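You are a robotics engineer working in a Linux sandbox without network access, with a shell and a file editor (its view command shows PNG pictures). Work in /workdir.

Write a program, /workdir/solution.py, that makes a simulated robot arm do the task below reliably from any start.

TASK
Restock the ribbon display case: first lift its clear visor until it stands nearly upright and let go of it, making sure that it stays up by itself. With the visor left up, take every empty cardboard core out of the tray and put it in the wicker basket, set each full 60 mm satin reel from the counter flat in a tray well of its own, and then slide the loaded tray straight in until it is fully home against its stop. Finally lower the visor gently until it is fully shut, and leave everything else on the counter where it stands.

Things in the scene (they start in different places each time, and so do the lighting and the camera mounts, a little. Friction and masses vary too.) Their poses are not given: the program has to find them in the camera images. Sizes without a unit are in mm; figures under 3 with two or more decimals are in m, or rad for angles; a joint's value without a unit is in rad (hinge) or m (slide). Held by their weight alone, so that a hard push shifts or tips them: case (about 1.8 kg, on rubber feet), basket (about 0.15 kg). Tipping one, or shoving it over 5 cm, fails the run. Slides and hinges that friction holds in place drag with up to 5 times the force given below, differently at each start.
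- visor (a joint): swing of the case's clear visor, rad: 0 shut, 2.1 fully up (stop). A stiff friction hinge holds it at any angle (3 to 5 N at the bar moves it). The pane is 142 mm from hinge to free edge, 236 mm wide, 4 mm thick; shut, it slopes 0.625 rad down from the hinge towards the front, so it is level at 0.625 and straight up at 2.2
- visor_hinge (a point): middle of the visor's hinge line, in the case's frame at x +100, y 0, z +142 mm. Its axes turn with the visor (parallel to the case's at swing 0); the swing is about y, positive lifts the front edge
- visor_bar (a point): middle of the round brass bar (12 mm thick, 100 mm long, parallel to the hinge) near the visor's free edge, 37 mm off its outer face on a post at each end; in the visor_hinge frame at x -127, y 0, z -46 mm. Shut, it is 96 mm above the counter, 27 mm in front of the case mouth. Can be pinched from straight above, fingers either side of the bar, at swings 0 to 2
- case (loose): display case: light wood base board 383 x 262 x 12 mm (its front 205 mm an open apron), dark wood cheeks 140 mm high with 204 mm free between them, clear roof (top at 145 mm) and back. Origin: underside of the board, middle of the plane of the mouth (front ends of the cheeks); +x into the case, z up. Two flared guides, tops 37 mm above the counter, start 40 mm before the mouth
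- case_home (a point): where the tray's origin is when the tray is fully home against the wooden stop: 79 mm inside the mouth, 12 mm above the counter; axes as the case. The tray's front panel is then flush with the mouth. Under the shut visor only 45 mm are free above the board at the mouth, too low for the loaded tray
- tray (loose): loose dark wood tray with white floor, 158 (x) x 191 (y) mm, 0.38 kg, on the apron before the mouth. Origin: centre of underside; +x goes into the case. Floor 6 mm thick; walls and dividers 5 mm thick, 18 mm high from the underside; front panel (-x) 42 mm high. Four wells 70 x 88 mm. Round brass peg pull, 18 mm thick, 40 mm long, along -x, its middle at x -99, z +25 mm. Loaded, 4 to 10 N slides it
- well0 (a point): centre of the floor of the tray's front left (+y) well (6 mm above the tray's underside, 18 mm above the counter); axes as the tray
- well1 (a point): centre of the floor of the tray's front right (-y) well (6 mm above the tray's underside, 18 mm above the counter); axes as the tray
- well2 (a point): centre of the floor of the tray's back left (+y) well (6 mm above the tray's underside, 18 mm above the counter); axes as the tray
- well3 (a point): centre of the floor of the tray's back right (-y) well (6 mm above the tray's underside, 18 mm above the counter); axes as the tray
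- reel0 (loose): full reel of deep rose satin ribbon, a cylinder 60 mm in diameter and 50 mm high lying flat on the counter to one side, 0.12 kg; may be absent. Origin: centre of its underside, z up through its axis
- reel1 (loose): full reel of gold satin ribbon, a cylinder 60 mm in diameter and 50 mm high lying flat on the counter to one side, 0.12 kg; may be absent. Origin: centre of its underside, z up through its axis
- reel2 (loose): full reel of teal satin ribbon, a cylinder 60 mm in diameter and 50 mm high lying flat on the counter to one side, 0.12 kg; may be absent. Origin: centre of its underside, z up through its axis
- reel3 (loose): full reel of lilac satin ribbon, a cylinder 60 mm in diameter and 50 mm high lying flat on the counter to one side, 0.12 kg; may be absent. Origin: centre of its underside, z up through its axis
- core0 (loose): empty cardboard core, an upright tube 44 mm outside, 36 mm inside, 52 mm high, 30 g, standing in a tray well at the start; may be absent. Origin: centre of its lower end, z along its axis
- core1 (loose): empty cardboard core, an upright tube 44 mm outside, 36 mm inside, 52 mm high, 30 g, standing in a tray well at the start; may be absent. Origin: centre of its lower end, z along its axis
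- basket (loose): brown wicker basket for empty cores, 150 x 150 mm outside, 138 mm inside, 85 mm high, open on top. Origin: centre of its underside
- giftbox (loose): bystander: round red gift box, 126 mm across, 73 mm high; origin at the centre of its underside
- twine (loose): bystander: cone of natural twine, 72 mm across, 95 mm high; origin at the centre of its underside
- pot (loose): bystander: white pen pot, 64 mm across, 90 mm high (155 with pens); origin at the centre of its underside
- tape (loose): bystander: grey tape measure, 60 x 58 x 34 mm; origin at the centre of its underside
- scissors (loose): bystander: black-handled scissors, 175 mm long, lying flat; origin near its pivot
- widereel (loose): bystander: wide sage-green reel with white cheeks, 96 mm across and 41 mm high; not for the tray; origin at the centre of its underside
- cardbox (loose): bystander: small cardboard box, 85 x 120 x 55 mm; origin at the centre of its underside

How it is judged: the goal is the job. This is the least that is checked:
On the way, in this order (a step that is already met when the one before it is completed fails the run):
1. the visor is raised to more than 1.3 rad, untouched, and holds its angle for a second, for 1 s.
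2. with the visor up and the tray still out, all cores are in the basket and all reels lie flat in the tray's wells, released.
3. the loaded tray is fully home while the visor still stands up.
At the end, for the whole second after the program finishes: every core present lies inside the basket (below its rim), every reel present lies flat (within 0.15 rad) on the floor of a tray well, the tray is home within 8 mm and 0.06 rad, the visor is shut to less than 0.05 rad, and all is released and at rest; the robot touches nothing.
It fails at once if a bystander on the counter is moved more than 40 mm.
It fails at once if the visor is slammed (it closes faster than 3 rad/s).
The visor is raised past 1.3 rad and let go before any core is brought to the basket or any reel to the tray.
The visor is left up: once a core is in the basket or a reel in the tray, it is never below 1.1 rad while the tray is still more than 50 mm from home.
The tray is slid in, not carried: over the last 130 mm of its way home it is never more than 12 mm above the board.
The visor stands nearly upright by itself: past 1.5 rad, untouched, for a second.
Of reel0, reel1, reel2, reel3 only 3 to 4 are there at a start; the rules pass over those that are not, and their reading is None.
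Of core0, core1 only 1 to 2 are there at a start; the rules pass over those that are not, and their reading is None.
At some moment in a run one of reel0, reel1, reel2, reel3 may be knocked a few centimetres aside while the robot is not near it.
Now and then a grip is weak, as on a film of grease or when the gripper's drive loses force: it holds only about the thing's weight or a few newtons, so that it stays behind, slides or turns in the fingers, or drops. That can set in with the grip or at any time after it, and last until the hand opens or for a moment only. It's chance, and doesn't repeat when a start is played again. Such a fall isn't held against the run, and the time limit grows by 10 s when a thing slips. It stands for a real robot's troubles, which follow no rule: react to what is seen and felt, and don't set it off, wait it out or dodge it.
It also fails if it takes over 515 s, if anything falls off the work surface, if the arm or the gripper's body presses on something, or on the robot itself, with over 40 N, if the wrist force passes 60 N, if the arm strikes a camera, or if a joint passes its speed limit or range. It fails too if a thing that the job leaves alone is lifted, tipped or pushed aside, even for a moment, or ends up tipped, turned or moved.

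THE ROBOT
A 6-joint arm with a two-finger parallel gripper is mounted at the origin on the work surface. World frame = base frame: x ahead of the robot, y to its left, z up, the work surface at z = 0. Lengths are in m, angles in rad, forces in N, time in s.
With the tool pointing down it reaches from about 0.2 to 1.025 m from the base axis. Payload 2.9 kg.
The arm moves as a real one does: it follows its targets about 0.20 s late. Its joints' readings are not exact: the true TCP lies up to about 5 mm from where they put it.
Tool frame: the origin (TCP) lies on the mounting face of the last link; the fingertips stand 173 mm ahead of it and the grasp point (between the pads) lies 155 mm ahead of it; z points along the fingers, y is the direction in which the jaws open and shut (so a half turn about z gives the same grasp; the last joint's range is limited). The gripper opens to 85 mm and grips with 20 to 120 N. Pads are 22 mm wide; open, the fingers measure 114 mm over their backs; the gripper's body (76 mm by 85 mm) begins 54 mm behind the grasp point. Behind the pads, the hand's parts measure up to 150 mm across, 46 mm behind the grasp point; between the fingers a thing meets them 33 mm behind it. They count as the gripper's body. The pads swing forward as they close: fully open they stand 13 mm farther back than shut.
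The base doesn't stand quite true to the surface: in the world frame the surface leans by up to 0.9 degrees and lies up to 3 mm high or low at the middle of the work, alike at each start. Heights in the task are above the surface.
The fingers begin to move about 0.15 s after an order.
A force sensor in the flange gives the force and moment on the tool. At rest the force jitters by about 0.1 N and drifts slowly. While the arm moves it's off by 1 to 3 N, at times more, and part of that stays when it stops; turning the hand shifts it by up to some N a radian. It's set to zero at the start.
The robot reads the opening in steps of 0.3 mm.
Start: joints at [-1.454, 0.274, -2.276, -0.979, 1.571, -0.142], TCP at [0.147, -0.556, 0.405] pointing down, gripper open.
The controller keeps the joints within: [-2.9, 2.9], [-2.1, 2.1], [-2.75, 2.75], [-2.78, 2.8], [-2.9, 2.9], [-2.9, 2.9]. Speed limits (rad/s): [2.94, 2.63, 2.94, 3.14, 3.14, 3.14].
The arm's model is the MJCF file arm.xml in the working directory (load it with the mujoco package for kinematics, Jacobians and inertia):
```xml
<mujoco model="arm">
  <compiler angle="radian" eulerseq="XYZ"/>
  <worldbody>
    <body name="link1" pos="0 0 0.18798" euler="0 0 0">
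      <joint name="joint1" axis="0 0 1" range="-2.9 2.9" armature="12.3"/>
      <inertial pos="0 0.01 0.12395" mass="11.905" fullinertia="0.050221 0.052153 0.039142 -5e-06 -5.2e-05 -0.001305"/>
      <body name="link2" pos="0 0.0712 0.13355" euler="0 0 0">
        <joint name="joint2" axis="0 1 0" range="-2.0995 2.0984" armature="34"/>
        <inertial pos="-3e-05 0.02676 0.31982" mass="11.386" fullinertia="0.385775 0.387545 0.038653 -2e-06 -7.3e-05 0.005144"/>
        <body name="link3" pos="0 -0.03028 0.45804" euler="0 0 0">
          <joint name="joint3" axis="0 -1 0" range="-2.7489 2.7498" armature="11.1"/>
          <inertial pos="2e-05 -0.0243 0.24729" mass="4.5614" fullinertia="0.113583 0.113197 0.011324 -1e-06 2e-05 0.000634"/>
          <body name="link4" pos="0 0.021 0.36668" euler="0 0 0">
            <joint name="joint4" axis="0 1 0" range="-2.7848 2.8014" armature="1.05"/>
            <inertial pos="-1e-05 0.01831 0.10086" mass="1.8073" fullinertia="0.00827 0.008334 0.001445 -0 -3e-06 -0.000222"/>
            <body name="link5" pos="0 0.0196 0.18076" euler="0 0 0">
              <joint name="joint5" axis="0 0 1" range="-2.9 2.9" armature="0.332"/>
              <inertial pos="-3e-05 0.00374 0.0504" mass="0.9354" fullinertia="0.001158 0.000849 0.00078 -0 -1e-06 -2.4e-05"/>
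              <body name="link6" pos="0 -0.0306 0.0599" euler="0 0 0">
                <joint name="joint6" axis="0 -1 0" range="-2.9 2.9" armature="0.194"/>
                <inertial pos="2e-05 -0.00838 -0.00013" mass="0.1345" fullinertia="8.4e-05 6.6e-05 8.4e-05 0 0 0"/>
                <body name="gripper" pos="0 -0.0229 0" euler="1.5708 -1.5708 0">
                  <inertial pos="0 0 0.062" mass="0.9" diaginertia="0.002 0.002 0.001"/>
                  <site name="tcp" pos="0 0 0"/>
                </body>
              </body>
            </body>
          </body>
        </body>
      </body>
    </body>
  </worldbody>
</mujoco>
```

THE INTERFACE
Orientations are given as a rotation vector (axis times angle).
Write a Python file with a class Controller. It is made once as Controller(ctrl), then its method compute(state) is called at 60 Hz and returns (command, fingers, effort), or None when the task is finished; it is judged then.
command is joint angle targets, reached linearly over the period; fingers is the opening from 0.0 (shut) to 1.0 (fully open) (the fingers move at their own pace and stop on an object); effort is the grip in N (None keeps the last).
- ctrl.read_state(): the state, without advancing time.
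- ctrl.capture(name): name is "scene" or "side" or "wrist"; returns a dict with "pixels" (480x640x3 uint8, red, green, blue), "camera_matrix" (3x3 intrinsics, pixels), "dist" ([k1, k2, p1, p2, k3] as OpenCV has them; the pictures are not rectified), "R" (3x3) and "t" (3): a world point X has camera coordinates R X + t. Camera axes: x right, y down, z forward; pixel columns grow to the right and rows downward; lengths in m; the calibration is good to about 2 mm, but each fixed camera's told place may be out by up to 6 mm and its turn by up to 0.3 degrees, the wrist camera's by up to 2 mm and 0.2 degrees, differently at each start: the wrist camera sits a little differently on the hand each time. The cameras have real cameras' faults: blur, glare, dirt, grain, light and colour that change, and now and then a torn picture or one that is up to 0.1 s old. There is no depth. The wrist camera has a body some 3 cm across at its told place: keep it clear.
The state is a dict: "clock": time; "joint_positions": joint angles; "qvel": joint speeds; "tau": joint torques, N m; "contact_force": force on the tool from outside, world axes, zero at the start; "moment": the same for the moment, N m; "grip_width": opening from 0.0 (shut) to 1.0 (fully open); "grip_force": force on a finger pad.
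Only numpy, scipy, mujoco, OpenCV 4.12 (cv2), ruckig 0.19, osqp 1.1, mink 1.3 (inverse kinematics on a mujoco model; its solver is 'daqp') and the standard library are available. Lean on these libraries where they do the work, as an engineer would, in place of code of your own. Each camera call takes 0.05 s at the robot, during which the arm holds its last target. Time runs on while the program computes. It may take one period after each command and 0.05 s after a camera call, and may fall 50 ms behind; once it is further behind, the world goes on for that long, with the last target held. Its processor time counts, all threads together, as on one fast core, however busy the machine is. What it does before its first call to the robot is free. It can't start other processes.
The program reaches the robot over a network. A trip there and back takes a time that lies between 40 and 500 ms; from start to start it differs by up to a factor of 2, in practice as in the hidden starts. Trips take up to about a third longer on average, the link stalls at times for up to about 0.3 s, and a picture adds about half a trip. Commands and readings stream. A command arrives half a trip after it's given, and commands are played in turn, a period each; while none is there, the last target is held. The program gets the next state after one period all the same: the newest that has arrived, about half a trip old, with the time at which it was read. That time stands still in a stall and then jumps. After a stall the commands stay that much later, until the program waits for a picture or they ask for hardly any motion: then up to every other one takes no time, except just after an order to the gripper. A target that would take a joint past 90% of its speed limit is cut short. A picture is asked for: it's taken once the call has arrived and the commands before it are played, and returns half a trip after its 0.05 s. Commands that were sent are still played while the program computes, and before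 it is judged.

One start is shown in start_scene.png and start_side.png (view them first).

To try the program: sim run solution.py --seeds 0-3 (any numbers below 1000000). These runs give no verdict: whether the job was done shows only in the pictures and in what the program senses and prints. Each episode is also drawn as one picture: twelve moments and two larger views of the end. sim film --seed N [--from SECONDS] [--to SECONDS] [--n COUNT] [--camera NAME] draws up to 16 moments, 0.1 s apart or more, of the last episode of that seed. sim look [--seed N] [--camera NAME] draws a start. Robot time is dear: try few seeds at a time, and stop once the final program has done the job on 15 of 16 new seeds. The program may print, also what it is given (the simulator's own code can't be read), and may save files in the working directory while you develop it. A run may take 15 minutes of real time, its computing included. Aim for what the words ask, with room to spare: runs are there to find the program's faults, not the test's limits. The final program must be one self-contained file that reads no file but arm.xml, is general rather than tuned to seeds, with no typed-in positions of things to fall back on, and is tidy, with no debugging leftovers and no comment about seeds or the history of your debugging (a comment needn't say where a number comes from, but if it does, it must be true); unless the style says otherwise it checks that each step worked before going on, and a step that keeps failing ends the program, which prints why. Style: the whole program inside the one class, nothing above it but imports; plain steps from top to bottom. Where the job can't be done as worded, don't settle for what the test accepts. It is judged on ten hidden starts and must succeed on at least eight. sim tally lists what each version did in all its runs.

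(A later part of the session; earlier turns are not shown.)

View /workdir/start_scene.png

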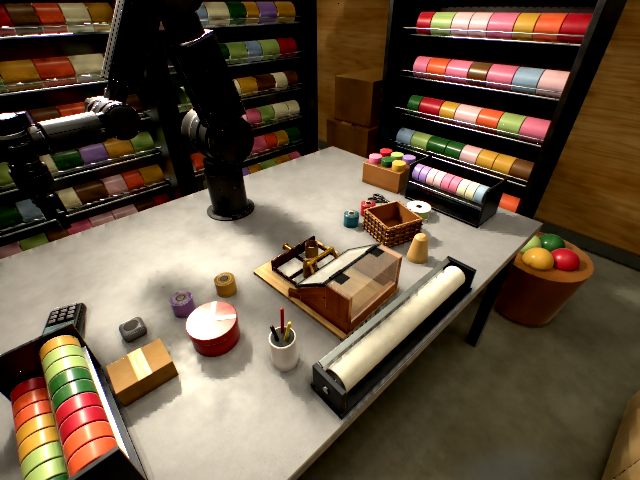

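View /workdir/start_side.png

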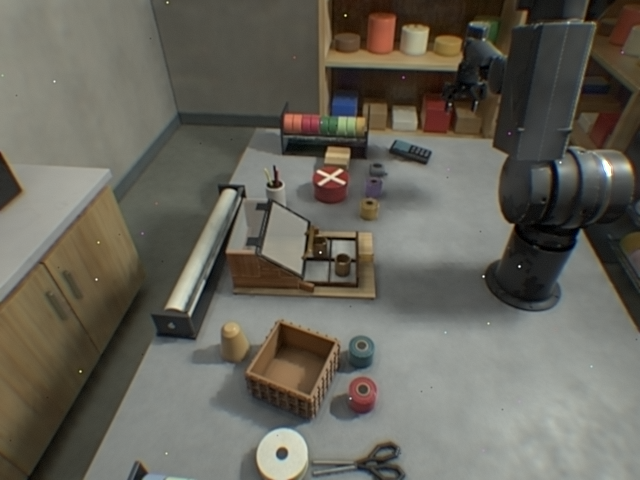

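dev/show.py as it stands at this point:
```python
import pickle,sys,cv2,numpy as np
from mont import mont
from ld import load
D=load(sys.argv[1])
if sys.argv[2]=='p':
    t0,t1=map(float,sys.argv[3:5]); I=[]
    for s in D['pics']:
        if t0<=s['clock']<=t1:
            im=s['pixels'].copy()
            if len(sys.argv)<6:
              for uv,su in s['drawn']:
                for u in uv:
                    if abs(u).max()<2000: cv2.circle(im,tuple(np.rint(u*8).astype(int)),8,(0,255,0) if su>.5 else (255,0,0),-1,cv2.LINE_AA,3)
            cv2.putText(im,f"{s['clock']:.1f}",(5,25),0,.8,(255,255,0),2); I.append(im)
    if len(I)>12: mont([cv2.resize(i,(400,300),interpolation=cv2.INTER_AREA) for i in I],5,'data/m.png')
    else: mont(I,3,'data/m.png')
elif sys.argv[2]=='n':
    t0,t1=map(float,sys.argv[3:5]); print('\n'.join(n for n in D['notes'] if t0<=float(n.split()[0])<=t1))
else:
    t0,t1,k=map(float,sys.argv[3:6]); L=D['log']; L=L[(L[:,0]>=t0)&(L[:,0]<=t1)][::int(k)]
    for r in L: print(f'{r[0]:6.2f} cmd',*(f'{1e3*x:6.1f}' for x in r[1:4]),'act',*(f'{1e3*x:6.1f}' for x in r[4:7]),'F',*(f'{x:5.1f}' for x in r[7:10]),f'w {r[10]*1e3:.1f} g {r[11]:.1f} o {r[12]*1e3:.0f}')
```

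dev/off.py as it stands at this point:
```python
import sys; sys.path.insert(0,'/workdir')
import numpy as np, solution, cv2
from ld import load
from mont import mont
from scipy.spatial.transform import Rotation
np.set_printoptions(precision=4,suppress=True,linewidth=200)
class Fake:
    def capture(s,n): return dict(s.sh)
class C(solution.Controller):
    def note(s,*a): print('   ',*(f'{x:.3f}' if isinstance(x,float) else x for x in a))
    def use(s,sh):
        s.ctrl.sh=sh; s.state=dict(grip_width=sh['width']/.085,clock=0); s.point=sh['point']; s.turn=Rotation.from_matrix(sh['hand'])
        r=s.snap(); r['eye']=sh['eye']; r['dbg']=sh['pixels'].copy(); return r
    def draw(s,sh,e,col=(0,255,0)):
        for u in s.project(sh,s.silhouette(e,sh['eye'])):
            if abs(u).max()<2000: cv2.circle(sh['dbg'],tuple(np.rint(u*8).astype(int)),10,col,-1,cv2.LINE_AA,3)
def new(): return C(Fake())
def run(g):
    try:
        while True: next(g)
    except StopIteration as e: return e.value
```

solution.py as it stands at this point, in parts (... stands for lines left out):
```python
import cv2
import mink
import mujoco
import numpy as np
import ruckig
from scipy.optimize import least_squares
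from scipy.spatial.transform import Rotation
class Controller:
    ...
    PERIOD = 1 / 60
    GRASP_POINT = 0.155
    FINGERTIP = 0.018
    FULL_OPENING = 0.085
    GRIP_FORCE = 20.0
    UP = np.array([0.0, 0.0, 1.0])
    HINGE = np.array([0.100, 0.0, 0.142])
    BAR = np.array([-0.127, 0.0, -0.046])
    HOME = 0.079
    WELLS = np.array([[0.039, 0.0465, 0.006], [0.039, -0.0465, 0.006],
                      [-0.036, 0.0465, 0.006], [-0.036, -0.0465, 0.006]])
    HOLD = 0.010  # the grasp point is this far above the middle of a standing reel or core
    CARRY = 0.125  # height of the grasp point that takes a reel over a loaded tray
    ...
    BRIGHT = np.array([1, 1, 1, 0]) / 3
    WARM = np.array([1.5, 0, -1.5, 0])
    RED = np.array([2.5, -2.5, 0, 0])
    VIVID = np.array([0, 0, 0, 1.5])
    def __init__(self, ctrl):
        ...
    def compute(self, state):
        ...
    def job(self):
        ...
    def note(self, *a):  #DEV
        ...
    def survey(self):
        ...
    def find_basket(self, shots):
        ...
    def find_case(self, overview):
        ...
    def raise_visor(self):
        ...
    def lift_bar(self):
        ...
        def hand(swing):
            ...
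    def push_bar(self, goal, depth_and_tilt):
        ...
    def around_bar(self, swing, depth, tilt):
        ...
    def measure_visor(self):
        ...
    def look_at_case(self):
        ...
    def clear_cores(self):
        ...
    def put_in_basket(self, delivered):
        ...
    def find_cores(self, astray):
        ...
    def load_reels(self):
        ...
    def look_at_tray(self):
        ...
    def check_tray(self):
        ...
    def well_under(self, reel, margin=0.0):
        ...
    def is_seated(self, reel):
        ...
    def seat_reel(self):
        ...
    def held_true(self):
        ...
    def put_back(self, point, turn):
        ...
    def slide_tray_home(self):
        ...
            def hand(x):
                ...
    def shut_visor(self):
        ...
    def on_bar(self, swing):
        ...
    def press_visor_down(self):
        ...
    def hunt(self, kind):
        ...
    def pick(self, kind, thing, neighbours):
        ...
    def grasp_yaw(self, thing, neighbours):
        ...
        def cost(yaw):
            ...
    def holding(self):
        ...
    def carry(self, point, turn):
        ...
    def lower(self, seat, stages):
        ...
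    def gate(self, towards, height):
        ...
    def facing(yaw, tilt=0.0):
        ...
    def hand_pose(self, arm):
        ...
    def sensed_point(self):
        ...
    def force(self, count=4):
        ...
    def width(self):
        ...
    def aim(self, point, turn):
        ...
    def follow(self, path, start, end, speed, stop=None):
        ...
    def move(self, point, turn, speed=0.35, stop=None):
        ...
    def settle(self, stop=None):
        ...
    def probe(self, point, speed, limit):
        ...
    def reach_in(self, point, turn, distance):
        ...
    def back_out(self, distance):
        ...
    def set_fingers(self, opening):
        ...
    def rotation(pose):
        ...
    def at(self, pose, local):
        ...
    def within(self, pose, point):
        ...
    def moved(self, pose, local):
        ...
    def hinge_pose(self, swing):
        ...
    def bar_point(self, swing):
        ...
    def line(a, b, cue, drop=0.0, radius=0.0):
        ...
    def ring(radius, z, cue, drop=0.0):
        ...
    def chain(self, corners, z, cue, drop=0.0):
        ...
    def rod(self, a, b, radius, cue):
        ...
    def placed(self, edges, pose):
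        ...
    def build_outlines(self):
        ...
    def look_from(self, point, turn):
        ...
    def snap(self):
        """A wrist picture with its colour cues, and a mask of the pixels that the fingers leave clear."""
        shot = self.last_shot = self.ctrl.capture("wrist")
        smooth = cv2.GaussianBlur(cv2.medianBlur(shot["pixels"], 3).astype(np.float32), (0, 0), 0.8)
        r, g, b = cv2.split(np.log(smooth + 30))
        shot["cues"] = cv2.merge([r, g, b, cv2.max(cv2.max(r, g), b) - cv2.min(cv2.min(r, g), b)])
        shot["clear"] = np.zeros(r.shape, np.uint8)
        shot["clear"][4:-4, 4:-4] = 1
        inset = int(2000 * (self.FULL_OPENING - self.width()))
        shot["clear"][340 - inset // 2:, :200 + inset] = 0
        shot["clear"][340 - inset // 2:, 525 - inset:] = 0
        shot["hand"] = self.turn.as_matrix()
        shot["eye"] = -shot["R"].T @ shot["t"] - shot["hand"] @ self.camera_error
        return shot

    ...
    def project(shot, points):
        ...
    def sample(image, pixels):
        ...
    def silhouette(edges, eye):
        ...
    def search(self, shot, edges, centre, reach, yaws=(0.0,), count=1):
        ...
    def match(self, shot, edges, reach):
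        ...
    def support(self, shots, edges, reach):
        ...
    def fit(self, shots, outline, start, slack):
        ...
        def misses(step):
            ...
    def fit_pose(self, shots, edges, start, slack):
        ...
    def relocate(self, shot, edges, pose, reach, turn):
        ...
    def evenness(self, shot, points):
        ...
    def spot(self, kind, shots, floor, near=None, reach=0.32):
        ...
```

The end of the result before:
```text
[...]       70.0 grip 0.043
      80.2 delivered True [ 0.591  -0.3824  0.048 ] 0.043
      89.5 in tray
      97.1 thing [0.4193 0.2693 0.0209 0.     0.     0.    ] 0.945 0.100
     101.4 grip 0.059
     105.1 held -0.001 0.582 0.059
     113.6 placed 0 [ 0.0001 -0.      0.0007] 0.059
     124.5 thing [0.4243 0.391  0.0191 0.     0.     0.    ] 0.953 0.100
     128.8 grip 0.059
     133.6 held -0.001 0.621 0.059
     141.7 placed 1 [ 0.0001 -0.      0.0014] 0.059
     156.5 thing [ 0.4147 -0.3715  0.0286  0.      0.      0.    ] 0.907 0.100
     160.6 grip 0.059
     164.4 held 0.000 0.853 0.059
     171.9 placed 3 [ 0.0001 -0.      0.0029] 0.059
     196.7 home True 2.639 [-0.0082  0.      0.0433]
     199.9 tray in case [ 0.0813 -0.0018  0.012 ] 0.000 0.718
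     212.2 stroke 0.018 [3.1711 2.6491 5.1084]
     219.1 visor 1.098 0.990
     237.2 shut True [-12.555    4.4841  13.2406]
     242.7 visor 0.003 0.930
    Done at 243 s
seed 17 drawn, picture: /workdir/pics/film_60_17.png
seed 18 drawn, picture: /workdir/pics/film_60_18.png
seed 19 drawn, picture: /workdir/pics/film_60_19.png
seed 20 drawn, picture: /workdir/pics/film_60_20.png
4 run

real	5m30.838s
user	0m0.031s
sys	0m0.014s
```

```bash
cd /workdir && python dev/show.py 9592 n 136 145 | cut -c1-150;  python dev/show.py 9596 n 116 160 | cut -c1-150; python dev/show.py 9596 p 116 160; cp data/m.png data/m0.png; python dev/show.py 9592 p 136 176
```

View /workdir/data/m.png

View /workdir/data/m0.png

```text
 136.2 placed 1 [-0.0001  0.      0.0033] 0.059
 139.4 tray [ 0.5672 -0.0223  0.0099 -0.0195  0.0167 -0.0043] 0.674
 139.4   spot 0.739 [0.6077 0.0253 0.0409 0.     0.     0.    ] 1.000 1.000 1.000
 139.4   spot 0.274 [ 0.4754 -0.0361  0.0409  0.      0.      0.    ] 0.095 0.192 0.243
 139.4   spot 0.265 [ 0.6051 -0.0682  0.0409  0.      0.      0.    ] 0.563 1.000 0.127
 139.4   spot 0.257 [0.6417 0.0032 0.0409 0.     0.     0.    ] 0.150 0.329 0.109
 139.4   spot 0.254 [ 0.6309 -0.1392  0.0409  0.      0.      0.    ] 0.067 0.222 0.015
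 139.4   spot 0.249 [ 0.4744 -0.0007  0.0409  0.      0.      0.    ] 0.081 0.195 0.279
 139.4   spot 0.247 [ 0.5116 -0.094   0.0409  0.      0.      0.    ] 0.126 0.383 0.000
 139.4 in tray [0.0391 0.0482 0.0319]
 141.5 case moved [ 0.0001 -0.0002  0.     -0.0003  0.      0.    ] 0.958
 141.5   spot 0.764 [0.6071 0.025  0.0409 0.     0.     0.    ] 1.000 1.000 1.000
 141.5   spot 0.381 [ 0.4748 -0.0386  0.0409  0.      0.      0.    ] 0.114 0.291 0.315
 141.5   spot 0.294 [ 0.6047 -0.0682  0.0409  0.      0.      0.    ] 0.641 1.000 0.282
 141.5   spot 0.256 [0.6266 0.0626 0.0409 0.     0.     0.    ] 0.214 0.512 0.035
 141.5   spot 0.245 [ 0.4998 -0.1027  0.0409  0.      0.      0.    ] 0.162 0.325 0.125
 141.5   spot 0.229 [ 0.6186 -0.1449  0.0409  0.      0.      0.    ] 0.092 0.278 0.033
 141.5   spot 0.225 [0.6552 0.0659 0.0409 0.     0.     0.    ] 0.113 0.156 0.094
 141.5 in tray [0.0385 0.048  0.0319]
 144.2   spot 0.699 [ 0.4112 -0.3852  0.025   0.      0.      0.    ] 1.000 1.000 1.000
 144.2   spot 0.251 [ 0.4961 -0.1333  0.025   0.      0.      0.    ] 0.178 0.260 0.178
 144.2   spot 0.244 [ 0.5474 -0.1342  0.025   0.      0.      0.    ] 0.184 0.307 0.204
 144.2   spot 0.234 [ 0.5282 -0.3324  0.025   0.      0.      0.    ] 0.107 0.000 0.344
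 118.6 tray [ 0.5378 -0.0225  0.0099  0.0382  0.0166  0.0008] 0.348
 120.6 tray [ 0.5378 -0.0223  0.0099  0.0365  0.0166  0.0008] 0.347
 122.6 tray [ 0.538  -0.022   0.0099  0.0352  0.0166  0.0008] 0.360
 122.6   spot 0.664 [0.5735 0.0281 0.0409 0.     0.     0.    ] 1.000 1.000 1.000
 122.6   spot 0.225 [0.5474 0.0589 0.0409 0.     0.     0.    ] 0.031 0.211 0.188
 122.6   spot 0.220 [0.5867 0.066  0.0409 0.     0.     0.    ] 0.067 0.229 0.162
 122.6 in tray [0.0367 0.0488 0.0316]
 125.7   spot 0.766 [0.3977 0.3356 0.025  0.     0.     0.    ] 1.000 1.000 1.000
 125.7   spot 0.298 [0.4992 0.3194 0.025  0.     0.     0.    ] 0.213 0.433 0.187
 125.7   spot 0.283 [0.5372 0.4297 0.025  0.     0.     0.    ] 0.214 0.283 0.245
 125.7   spot 0.272 [0.56  0.545 0.025 0.    0.    0.   ] 0.272 0.726 0.000
 128.2   spot 0.764 [0.3989 0.3361 0.025  0.     0.     0.    ] 1.000 1.000 1.000
 130.4 thing [0.3986 0.3358 0.0219 0.     0.     0.    ] 0.943 0.000
 134.8 grip 0.059
 139.4 held -0.001 0.423 0.059
 147.1 placed 1 [0.0001 0.     0.0029] 0.059
 150.4 tray [ 0.5376 -0.0225  0.0099  0.0378  0.0166  0.0008] 0.311
 152.4 tray [ 0.5379 -0.0222  0.0099  0.036   0.0166  0.0008] 0.331
 154.4 tray [ 0.5381 -0.0217  0.0099  0.0333  0.0166  0.0008] 0.348
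```

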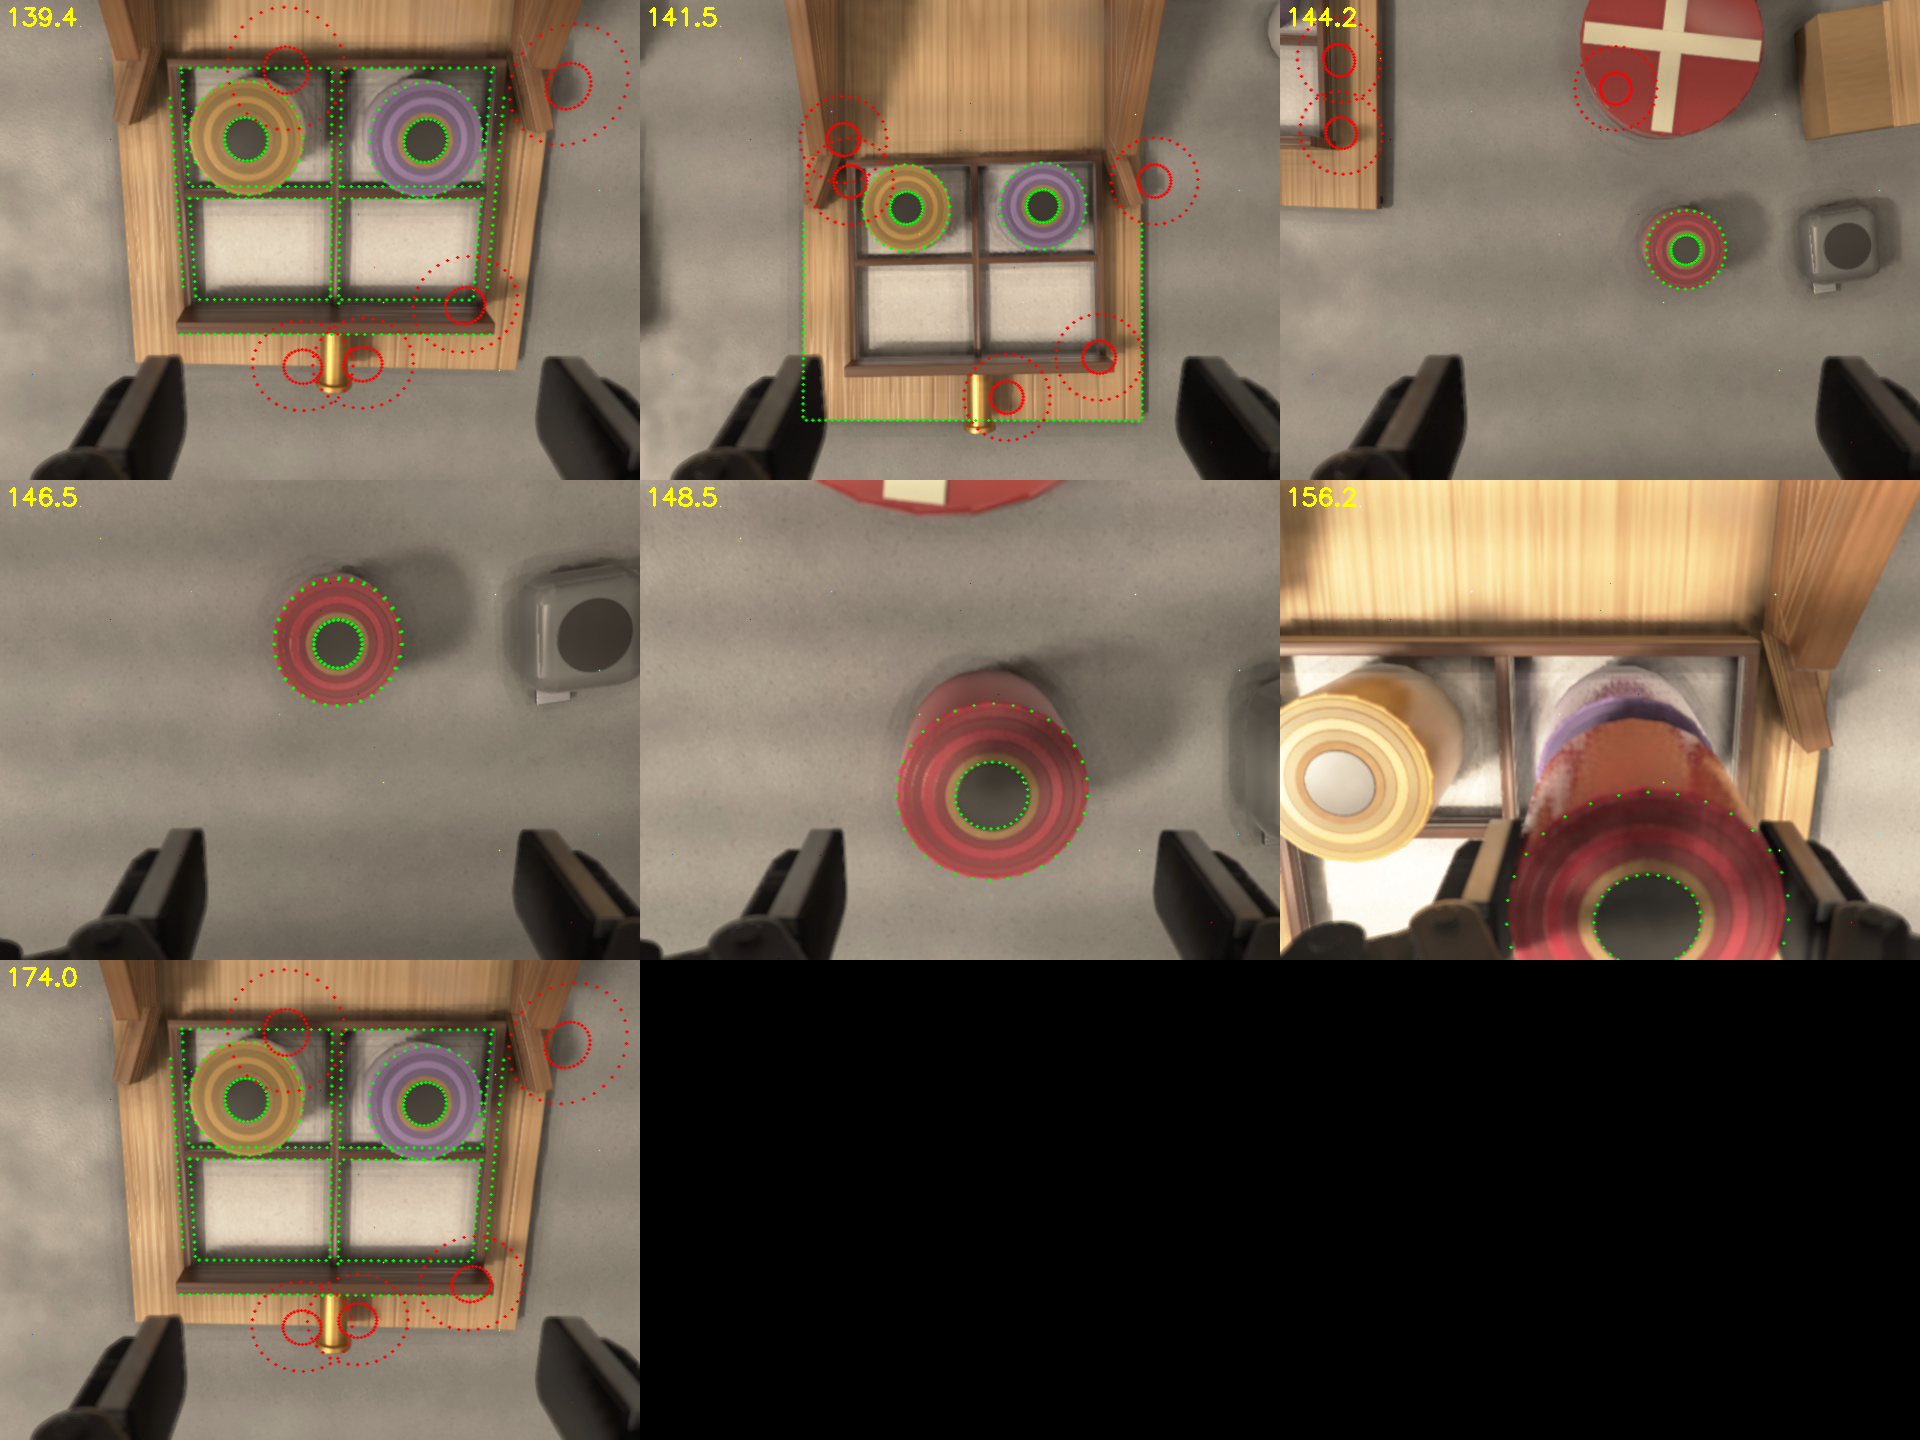

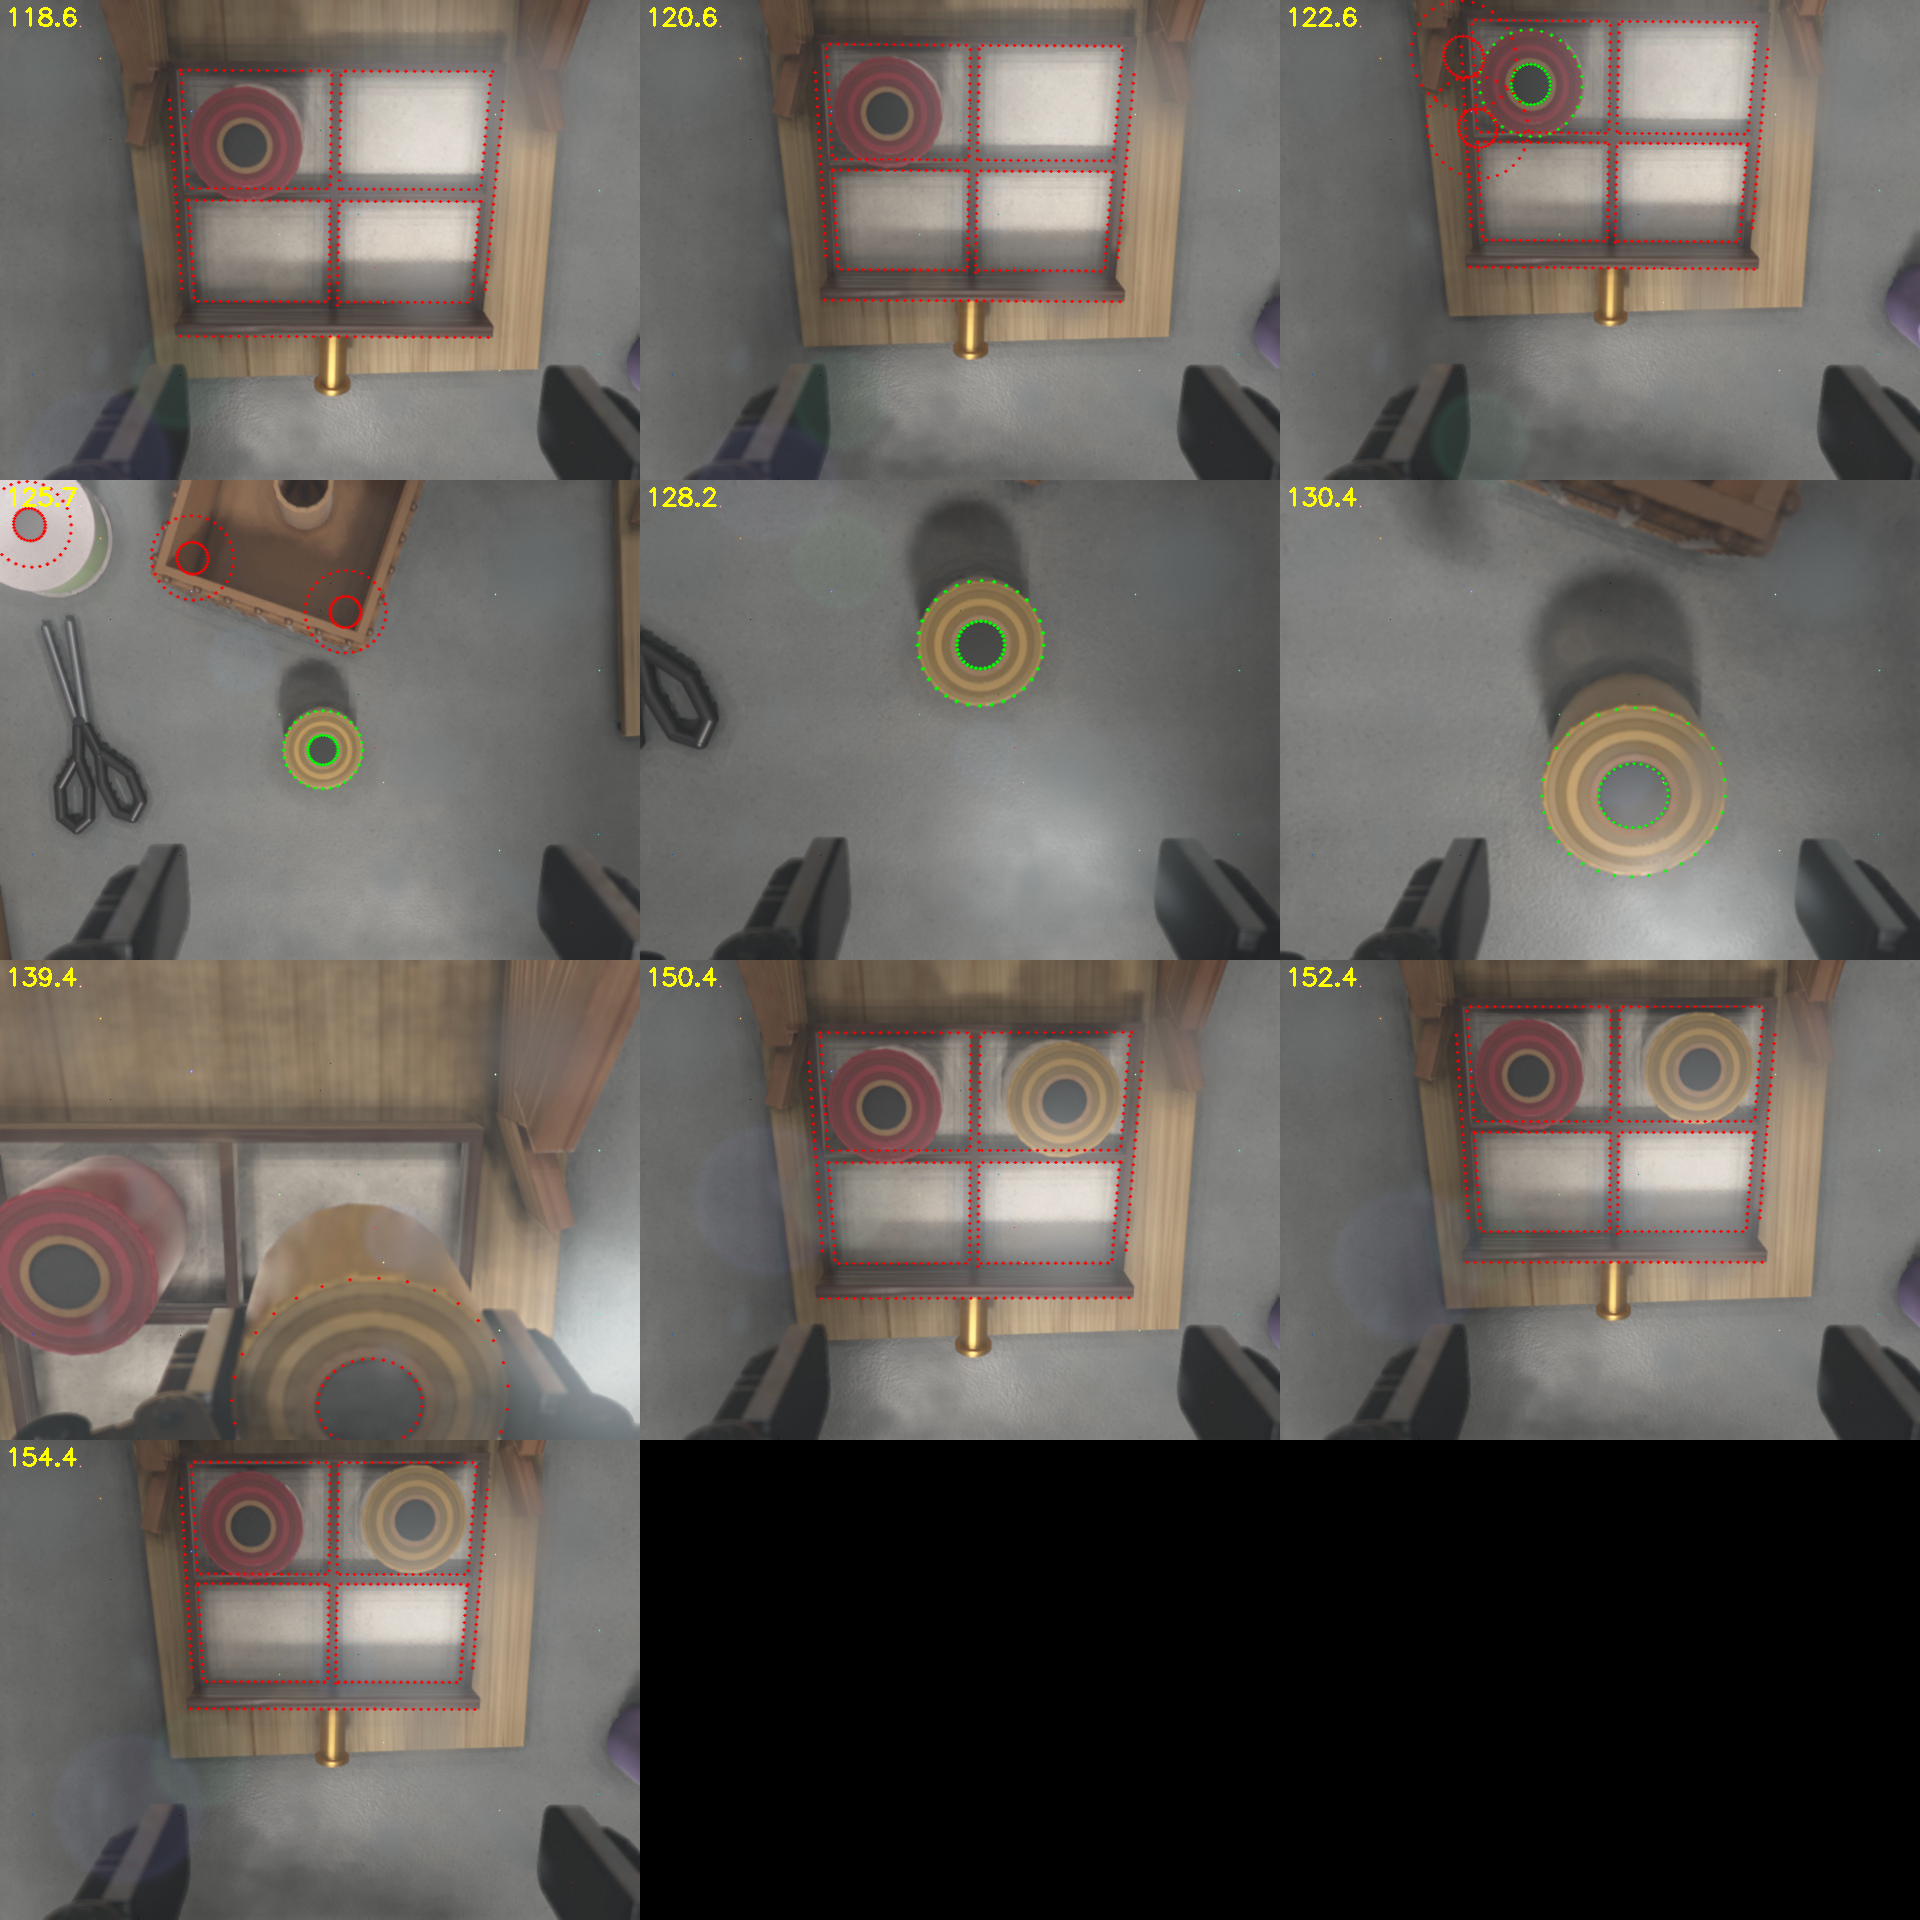

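```bash
cd /workdir && cp solution.py dev/v2.py && python - <<'E'
s=open('solution.py').read()
a=s.index("        smooth = cv2.GaussianBlur(cv2.medianBlur"); b=s.index('        shot["cues"] =')
s=s[:a]+'''        smooth = cv2.GaussianBlur(cv2.medianBlur(shot["pixels"], 3).astype(np.float32), (0, 0), 0.8)
        haze = np.percentile(smooth[::4, ::4].mean(axis=2), 2)
        logs = np.log(np.maximum(smooth - 0.8 * haze, 0) + 30, dtype=np.float32)
        samples = logs[::8, ::8].reshape(-1, 3)
        tints = (samples - samples.mean(axis=1, keepdims=True))[np.argsort(samples.sum(axis=1))[len(samples) // 4:]]
        greys = tints[np.argsort(np.ptp(tints, axis=1))[:len(tints) // 4]]
        r, g, b = cv2.split(logs - np.median(greys, axis=0))
'''+s[b:]
open('solution.py','w').write(s)
E
cat > dev/t13.py <<'E'
from off import *
import re,sys,pickle,importlib.util
from multiprocessing import Pool
import v2
class Old(C):
    snap=v2.Controller.snap
runs=[9592,9596,9595,9593,5611,5614,5616,5617,15346,15347,15348,15349]
def job(n):
    cv2.setNumThreads(1)
    D=load(n); R=[]; S=[Old(Fake()),new()]
    for s in S: s.note=lambda *a:0
    tray=None
    for x in D['notes']:
        w=x.split(); f=lambda: np.array(re.search(r'\[(.*?)\]',x).group(1).split(),float)
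        p=lambda: min(D['pics'],key=lambda p:abs(p['clock']-float(w[0])))
        if w[1]=='tray' and w[2]!='in':
            tray=f(); row=[]
            for s in S:
                sh=s.use(p()); row.append(s.fit_pose([sh],s.tray_edges,tray,[.01,.01,0,.05,0,0])[1])
            sat=[np.median(s.sample(sh['cues'],s.project(sh,s.at(s.moved(tray,wl),s.ring(.021,.04,s.VIVID)[:,:3]))[None])[0,:,3]) for wl in s.WELLS]
            R.append(('tray',n,w[0],row,sat))
    return R
with Pool(4) as P:
    for R in P.map(job,runs):
        for r in R: print(*r[:3],np.round(r[3],2),np.round(r[4],2))
E
python dev/t13.py
```

```text
tray 9592 58.6 [0.71 0.74] [0.03 0.09 0.04 0.04]
tray 9592 81.5 [0.71 0.74] [0.03 0.03 0.04 0.03]
tray 9592 85.8 [0.69 0.73] [0.03 0.03 0.04 0.04]
tray 9592 111.7 [0.73 0.75] [0.54 0.04 0.04 0.04]
tray 9592 139.4 [0.68 0.71] [0.53 0.26 0.02 0.02]
tray 9592 174.0 [0.65 0.69] [0.54 0.25 0.03 0.03]
tray 9592 206.7 [0.67 0.7 ] [0.55 0.24 0.02 0.02]
tray 9592 239.4 [0.67 0.7 ] [0.55 0.24 0.02 0.02]
tray 9592 272.3 [0.65 0.69] [0.54 0.24 0.03 0.04]
tray 9596 62.8 [0.36 0.51] [0.1  0.09 0.13 0.04]
tray 9596 86.9 [0.36 0.53] [0.1  0.07 0.11 0.08]
tray 9596 91.4 [0.36 0.55] [0.1  0.07 0.11 0.09]
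tray 9596 118.6 [0.35 0.51] [0.47 0.06 0.11 0.08]
tray 9596 120.6 [0.33 0.52] [0.47 0.06 0.1  0.09]
tray 9596 122.6 [0.34 0.53] [0.45 0.06 0.1  0.08]
tray 9596 150.4 [0.31 0.43] [0.47 0.46 0.08 0.04]
tray 9596 152.4 [0.34 0.48] [0.47 0.45 0.1  0.04]
tray 9596 154.4 [0.33 0.49] [0.47 0.44 0.1  0.04]
tray 9595 59.3 [0.79 0.84] [0.08 0.08 0.39 0.09]
tray 9595 83.0 [0.76 0.83] [0.08 0.08 0.09 0.08]
tray 9595 87.4 [0.77 0.84] [0.08 0.08 0.08 0.08]
tray 9595 113.2 [0.74 0.8 ] [0.33 0.08 0.08 0.08]
tray 9595 139.4 [0.75 0.79] [0.33 0.68 0.08 0.08]
tray 9595 168.0 [0.7  0.75] [0.34 0.69 0.08 0.25]
tray 9595 194.1 [0.64 0.69] [0.35 0.69 0.61 0.25]
tray 9593 61.3 [0.65 0.68] [0.07 0.39 0.07 0.07]
tray 9593 84.9 [0.68 0.71] [0.07 0.07 0.07 0.07]
tray 9593 89.5 [0.68 0.71] [0.07 0.07 0.07 0.07]
tray 9593 116.9 [0.65 0.68] [0.59 0.07 0.07 0.07]
tray 9593 145.0 [0.65 0.68] [0.6  0.57 0.07 0.07]
tray 9593 175.2 [0.63 0.66] [0.6  0.57 0.07 0.17]
tray 5611 72.1 [0.66 0.71] [0.04 0.4  0.12 0.05]
tray 5611 94.7 [0.68 0.75] [0.06 0.42 0.07 0.07]
tray 5611 116.8 [0.7  0.76] [0.06 0.06 0.08 0.07]
tray 5611 145.1 [0.7  0.76] [0.52 0.05 0.09 0.07]
tray 5611 169.9 [0.65 0.71] [0.48 0.26 0.06 0.06]
tray 5611 199.7 [0.61 0.67] [0.53 0.26 0.24 0.05]
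tray 5614 71.6 [0.79 0.83] [0.09 0.48 0.23 0.09]
tray 5614 94.3 [0.79 0.85] [0.09 0.5  0.09 0.09]
tray 5614 117.1 [0.81 0.86] [0.09 0.09 0.09 0.09]
tray 5614 145.2 [0.77 0.8 ] [0.63 0.09 0.09 0.09]
tray 5614 170.9 [0.73 0.78] [0.62 0.44 0.09 0.09]
tray 5614 195.8 [0.69 0.74] [0.64 0.44 0.08 0.68]
tray 5616 71.2 [0.66 0.78] [0.   0.21 0.02 0.03]
tray 5616 93.5 [0.59 0.67] [0.   0.03 0.03 0.03]
tray 5616 121.6 [0.55 0.65] [0.52 0.   0.04 0.03]
tray 5616 147.5 [0.48 0.56] [0.53 0.48 0.03 0.  ]
tray 5616 172.4 [0.48 0.56] [0.45 0.57 0.01 0.23]
tray 5617 64.8 [0.73 0.75] [0.06 0.21 0.4  0.08]
tray 5617 85.0 [0.75 0.78] [0.07 0.21 0.07 0.07]
tray 5617 105.3 [0.78 0.81] [0.07 0.07 0.07 0.07]
tray 5617 130.3 [0.72 0.75] [0.24 0.05 0.07 0.07]
tray 5617 155.2 [0.7  0.72] [0.24 0.55 0.07 0.08]
tray 5617 179.9 [0.68 0.71] [0.25 0.55 0.07 0.45]
tray 15346 58.8 [0.84 0.87] [0.05 0.41 0.15 0.05]
tray 15346 82.1 [0.83 0.85] [0.05 0.05 0.2  0.05]
tray 15346 104.7 [0.87 0.89] [0.05 0.05 0.05 0.05]
tray 15346 109.0 [0.87 0.89] [0.05 0.05 0.05 0.05]
tray 15346 136.0 [0.85 0.87] [0.53 0.05 0.05 0.05]
tray 15346 163.7 [0.84 0.86] [0.54 0.69 0.04 0.05]
tray 15346 172.6 [0.84 0.86] [0.53 0.69 0.04 0.05]
tray 15346 181.4 [0.83 0.86] [0.54 0.7  0.04 0.04]
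tray 15346 190.2 [0.84 0.87] [0.53 0.69 0.04 0.05]
tray 15346 199.1 [0.83 0.86] [0.53 0.69 0.04 0.05]
tray 15346 208.1 [0.84 0.86] [0.53 0.69 0.04 0.04]
tray 15346 216.9 [0.83 0.85] [0.54 0.69 0.04 0.05]
tray 15346 225.9 [0.83 0.86] [0.53 0.69 0.04 0.05]
tray 15347 58.6 [0.88 0.91] [0.02 0.03 0.19 0.01]
tray 15347 82.0 [0.91 0.93] [0.01 0.01 0.   0.01]
tray 15347 86.3 [0.9  0.93] [0.01 0.01 0.   0.01]
tray 15347 104.4 [0.91 0.94] [0.01 0.01 0.   0.01]
tray 15347 122.4 [0.9  0.94] [0.01 0.01 0.   0.01]
tray 15347 148.7 [0.86 0.89] [0.63 0.04 0.01 0.01]
tray 15347 175.6 [0.84 0.86] [0.66 0.35 0.02 0.01]
tray 15347 204.5 [0.82 0.84] [0.65 0.33 0.06 0.5 ]
tray 15348 60.6 [0.64 0.72] [0.04 0.06 0.03 0.02]
tray 15348 85.0 [0.62 0.73] [0.03 0.02 0.04 0.03]
tray 15348 89.6 [0.63 0.75] [0.03 0.02 0.04 0.03]
tray 15348 115.0 [0.62 0.73] [0.24 0.01 0.04 0.03]
tray 15348 144.1 [0.6  0.69] [0.24 0.33 0.04 0.01]
tray 15348 153.8 [0.62 0.72] [0.24 0.33 0.03 0.01]
tray 15348 163.4 [0.59 0.69] [0.25 0.32 0.03 0.01]
tray 15348 173.0 [0.58 0.68] [0.24 0.32 0.03 0.01]
tray 15348 182.6 [0.6  0.69] [0.25 0.32 0.03 0.01]
tray 15348 192.3 [0.57 0.67] [0.25 0.33 0.03 0.01]
tray 15348 201.9 [0.6 0.7] [0.25 0.33 0.03 0.01]
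tray 15348 211.5 [0.6  0.69] [0.25 0.33 0.03 0.01]
tray 15348 221.2 [0.59 0.69] [0.25 0.33 0.04 0.01]
tray 15349 56.0 [0.81 0.84] [0.07 0.26 0.37 0.08]
tray 15349 78.2 [0.81 0.84] [0.07 0.13 0.09 0.08]
tray 15349 101.9 [0.83 0.86] [0.09 0.08 0.09 0.08]
tray 15349 106.0 [0.84 0.86] [0.09 0.08 0.09 0.08]
tray 15349 131.2 [0.81 0.85] [0.26 0.07 0.09 0.08]
tray 15349 157.6 [0.76 0.8 ] [0.26 0.6  0.08 0.06]
tray 15349 166.0 [0.76 0.8 ] [0.26 0.6  0.08 0.06]
tray 15349 174.4 [0.77 0.81] [0.26 0.6  0.08 0.06]
tray 15349 182.8 [0.77 0.81] [0.26 0.6  0.08 0.06]
tray 15349 191.2 [0.77 0.81] [0.26 0.6  0.08 0.06]
tray 15349 199.7 [0.77 0.81] [0.26 0.6  0.08 0.06]
tray 15349 208.1 [0.77 0.81] [0.26 0.6  0.08 0.06]
tray 15349 216.6 [0.76 0.81] [0.26 0.6  0.08 0.06]
```

```bash
cd /workdir && python - <<'E'
s=open('solution.py').read()
a=s.index("        greys = tints["); b=s.index('        shot["cues"] =')
s=s[:a]+'''        grey = np.zeros(3, np.float32)
        for _ in range(6):
            grey = tints[np.argsort(np.linalg.norm(tints - grey, axis=1))[:len(tints) // 2]].mean(axis=0)
        r, g, b = cv2.split(logs - grey)
'''+s[b:]
open('solution.py','w').write(s)
E
python dev/t13.py | awk '$2!=15346 && $2!=15349 && $2!=15348'
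```

```text
tray 9592 58.6 [0.71 0.74] [0.03 0.09 0.03 0.03]
tray 9592 81.5 [0.71 0.74] [0.03 0.03 0.03 0.03]
tray 9592 85.8 [0.69 0.73] [0.03 0.03 0.03 0.03]
tray 9592 111.7 [0.73 0.75] [0.53 0.03 0.03 0.03]
tray 9592 139.4 [0.68 0.71] [0.53 0.26 0.02 0.02]
tray 9592 174.0 [0.65 0.69] [0.54 0.26 0.02 0.02]
tray 9592 206.7 [0.67 0.7 ] [0.55 0.24 0.02 0.02]
tray 9592 239.4 [0.67 0.7 ] [0.54 0.25 0.02 0.02]
tray 9592 272.3 [0.65 0.69] [0.54 0.25 0.03 0.03]
tray 9596 62.8 [0.36 0.51] [0.1  0.09 0.13 0.03]
tray 9596 86.9 [0.36 0.53] [0.1  0.06 0.1  0.08]
tray 9596 91.4 [0.36 0.55] [0.1  0.06 0.1  0.08]
tray 9596 118.6 [0.35 0.51] [0.47 0.06 0.11 0.08]
tray 9596 120.6 [0.33 0.52] [0.47 0.06 0.1  0.08]
tray 9596 122.6 [0.34 0.53] [0.45 0.06 0.1  0.08]
tray 9596 150.4 [0.31 0.43] [0.47 0.45 0.08 0.03]
tray 9596 152.4 [0.34 0.48] [0.47 0.45 0.09 0.04]
tray 9596 154.4 [0.33 0.49] [0.47 0.43 0.09 0.04]
tray 9595 59.3 [0.79 0.84] [0.08 0.08 0.39 0.09]
tray 9595 83.0 [0.76 0.83] [0.08 0.08 0.08 0.08]
tray 9595 87.4 [0.77 0.84] [0.08 0.08 0.08 0.08]
tray 9595 113.2 [0.74 0.8 ] [0.33 0.08 0.08 0.09]
tray 9595 139.4 [0.75 0.79] [0.33 0.69 0.08 0.08]
tray 9595 168.0 [0.7  0.75] [0.34 0.69 0.08 0.25]
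tray 9595 194.1 [0.64 0.69] [0.35 0.69 0.61 0.25]
tray 9593 61.3 [0.65 0.68] [0.07 0.4  0.07 0.07]
tray 9593 84.9 [0.68 0.71] [0.07 0.07 0.08 0.07]
tray 9593 89.5 [0.68 0.71] [0.07 0.07 0.07 0.07]
tray 9593 116.9 [0.65 0.68] [0.59 0.08 0.08 0.07]
tray 9593 145.0 [0.65 0.68] [0.6  0.57 0.08 0.07]
tray 9593 175.2 [0.63 0.66] [0.59 0.58 0.08 0.17]
tray 5611 72.1 [0.66 0.71] [0.07 0.43 0.15 0.08]
tray 5611 94.7 [0.68 0.75] [0.08 0.43 0.09 0.08]
tray 5611 116.8 [0.7  0.76] [0.07 0.07 0.09 0.08]
tray 5611 145.1 [0.7  0.76] [0.53 0.07 0.1  0.08]
tray 5611 169.9 [0.65 0.71] [0.49 0.25 0.07 0.07]
tray 5611 199.7 [0.61 0.67] [0.54 0.25 0.23 0.06]
tray 5614 71.6 [0.79 0.83] [0.09 0.48 0.23 0.09]
tray 5614 94.3 [0.79 0.85] [0.09 0.5  0.09 0.09]
tray 5614 117.1 [0.81 0.86] [0.09 0.09 0.09 0.09]
tray 5614 145.2 [0.77 0.8 ] [0.63 0.09 0.09 0.09]
tray 5614 170.9 [0.73 0.78] [0.62 0.44 0.09 0.09]
tray 5614 195.8 [0.69 0.74] [0.64 0.44 0.08 0.68]
tray 5616 71.2 [0.66 0.78] [0.01 0.21 0.02 0.03]
tray 5616 93.5 [0.59 0.67] [0.   0.02 0.02 0.02]
tray 5616 121.6 [0.55 0.65] [0.51 0.01 0.03 0.02]
tray 5616 147.5 [0.48 0.56] [0.52 0.47 0.02 0.01]
tray 5616 172.4 [0.48 0.56] [0.45 0.56 0.01 0.23]
tray 5617 64.8 [0.73 0.75] [0.07 0.21 0.4  0.08]
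tray 5617 85.0 [0.75 0.78] [0.07 0.21 0.07 0.07]
tray 5617 105.3 [0.78 0.81] [0.07 0.07 0.07 0.07]
tray 5617 130.3 [0.72 0.75] [0.24 0.05 0.07 0.07]
tray 5617 155.2 [0.7  0.72] [0.24 0.55 0.07 0.08]
tray 5617 179.9 [0.68 0.71] [0.25 0.55 0.07 0.45]
tray 15347 58.6 [0.88 0.91] [0.1  0.11 0.26 0.07]
tray 15347 82.0 [0.91 0.93] [0.09 0.09 0.08 0.07]
tray 15347 86.3 [0.9  0.93] [0.09 0.09 0.08 0.07]
tray 15347 104.4 [0.91 0.94] [0.09 0.09 0.08 0.07]
tray 15347 122.4 [0.9  0.94] [0.09 0.09 0.08 0.07]
tray 15347 148.7 [0.86 0.89] [0.64 0.12 0.08 0.07]
tray 15347 175.6 [0.84 0.86] [0.67 0.29 0.09 0.07]
tray 15347 204.5 [0.82 0.84] [0.67 0.29 0.12 0.45]
```

```bash
cd /workdir && python - <<'E'
s=open('solution.py').read()
a=s.index("        grey = np.zeros(3"); b=s.index('        shot["cues"] =')
s=s[:a]+'''        greys = tints[np.argsort(np.ptp(tints, axis=1))[:len(tints) // 3]]
        r, g, b = cv2.split(logs - np.median(greys, axis=0))
'''+s[b:]
open('solution.py','w').write(s)
t=open('dev/t13.py').read()
t=t.replace("sat=[np.median(","sat=[np.median(np.diff(").replace("[0,:,3]) for","[0,:,:3]),axis=0) for")
t=t[:t.index("with Pool")]+'''
with Pool(4) as P: A=np.array([x for R in P.map(job,runs) for r in R for x in r[4]])
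im=np.full((800,800,3),255,np.uint8)
for k in range(-7,8): cv2.line(im,(400+50*k,0),(400+50*k,800),(220,220,220) if k else (0,0,0)); cv2.line(im,(0,400+50*k),(800,400+50*k),(220,220,220) if k else (0,0,0))
for a in A: cv2.circle(im,(int(400+500*a[0]),int(400-500*a[1])),2,(0,0,255),-1)
cv2.imwrite('data/m.png',im)
'''
open('dev/t14.py','w').write(t)
E
python dev/t14.py
```

View /workdir/data/m.png

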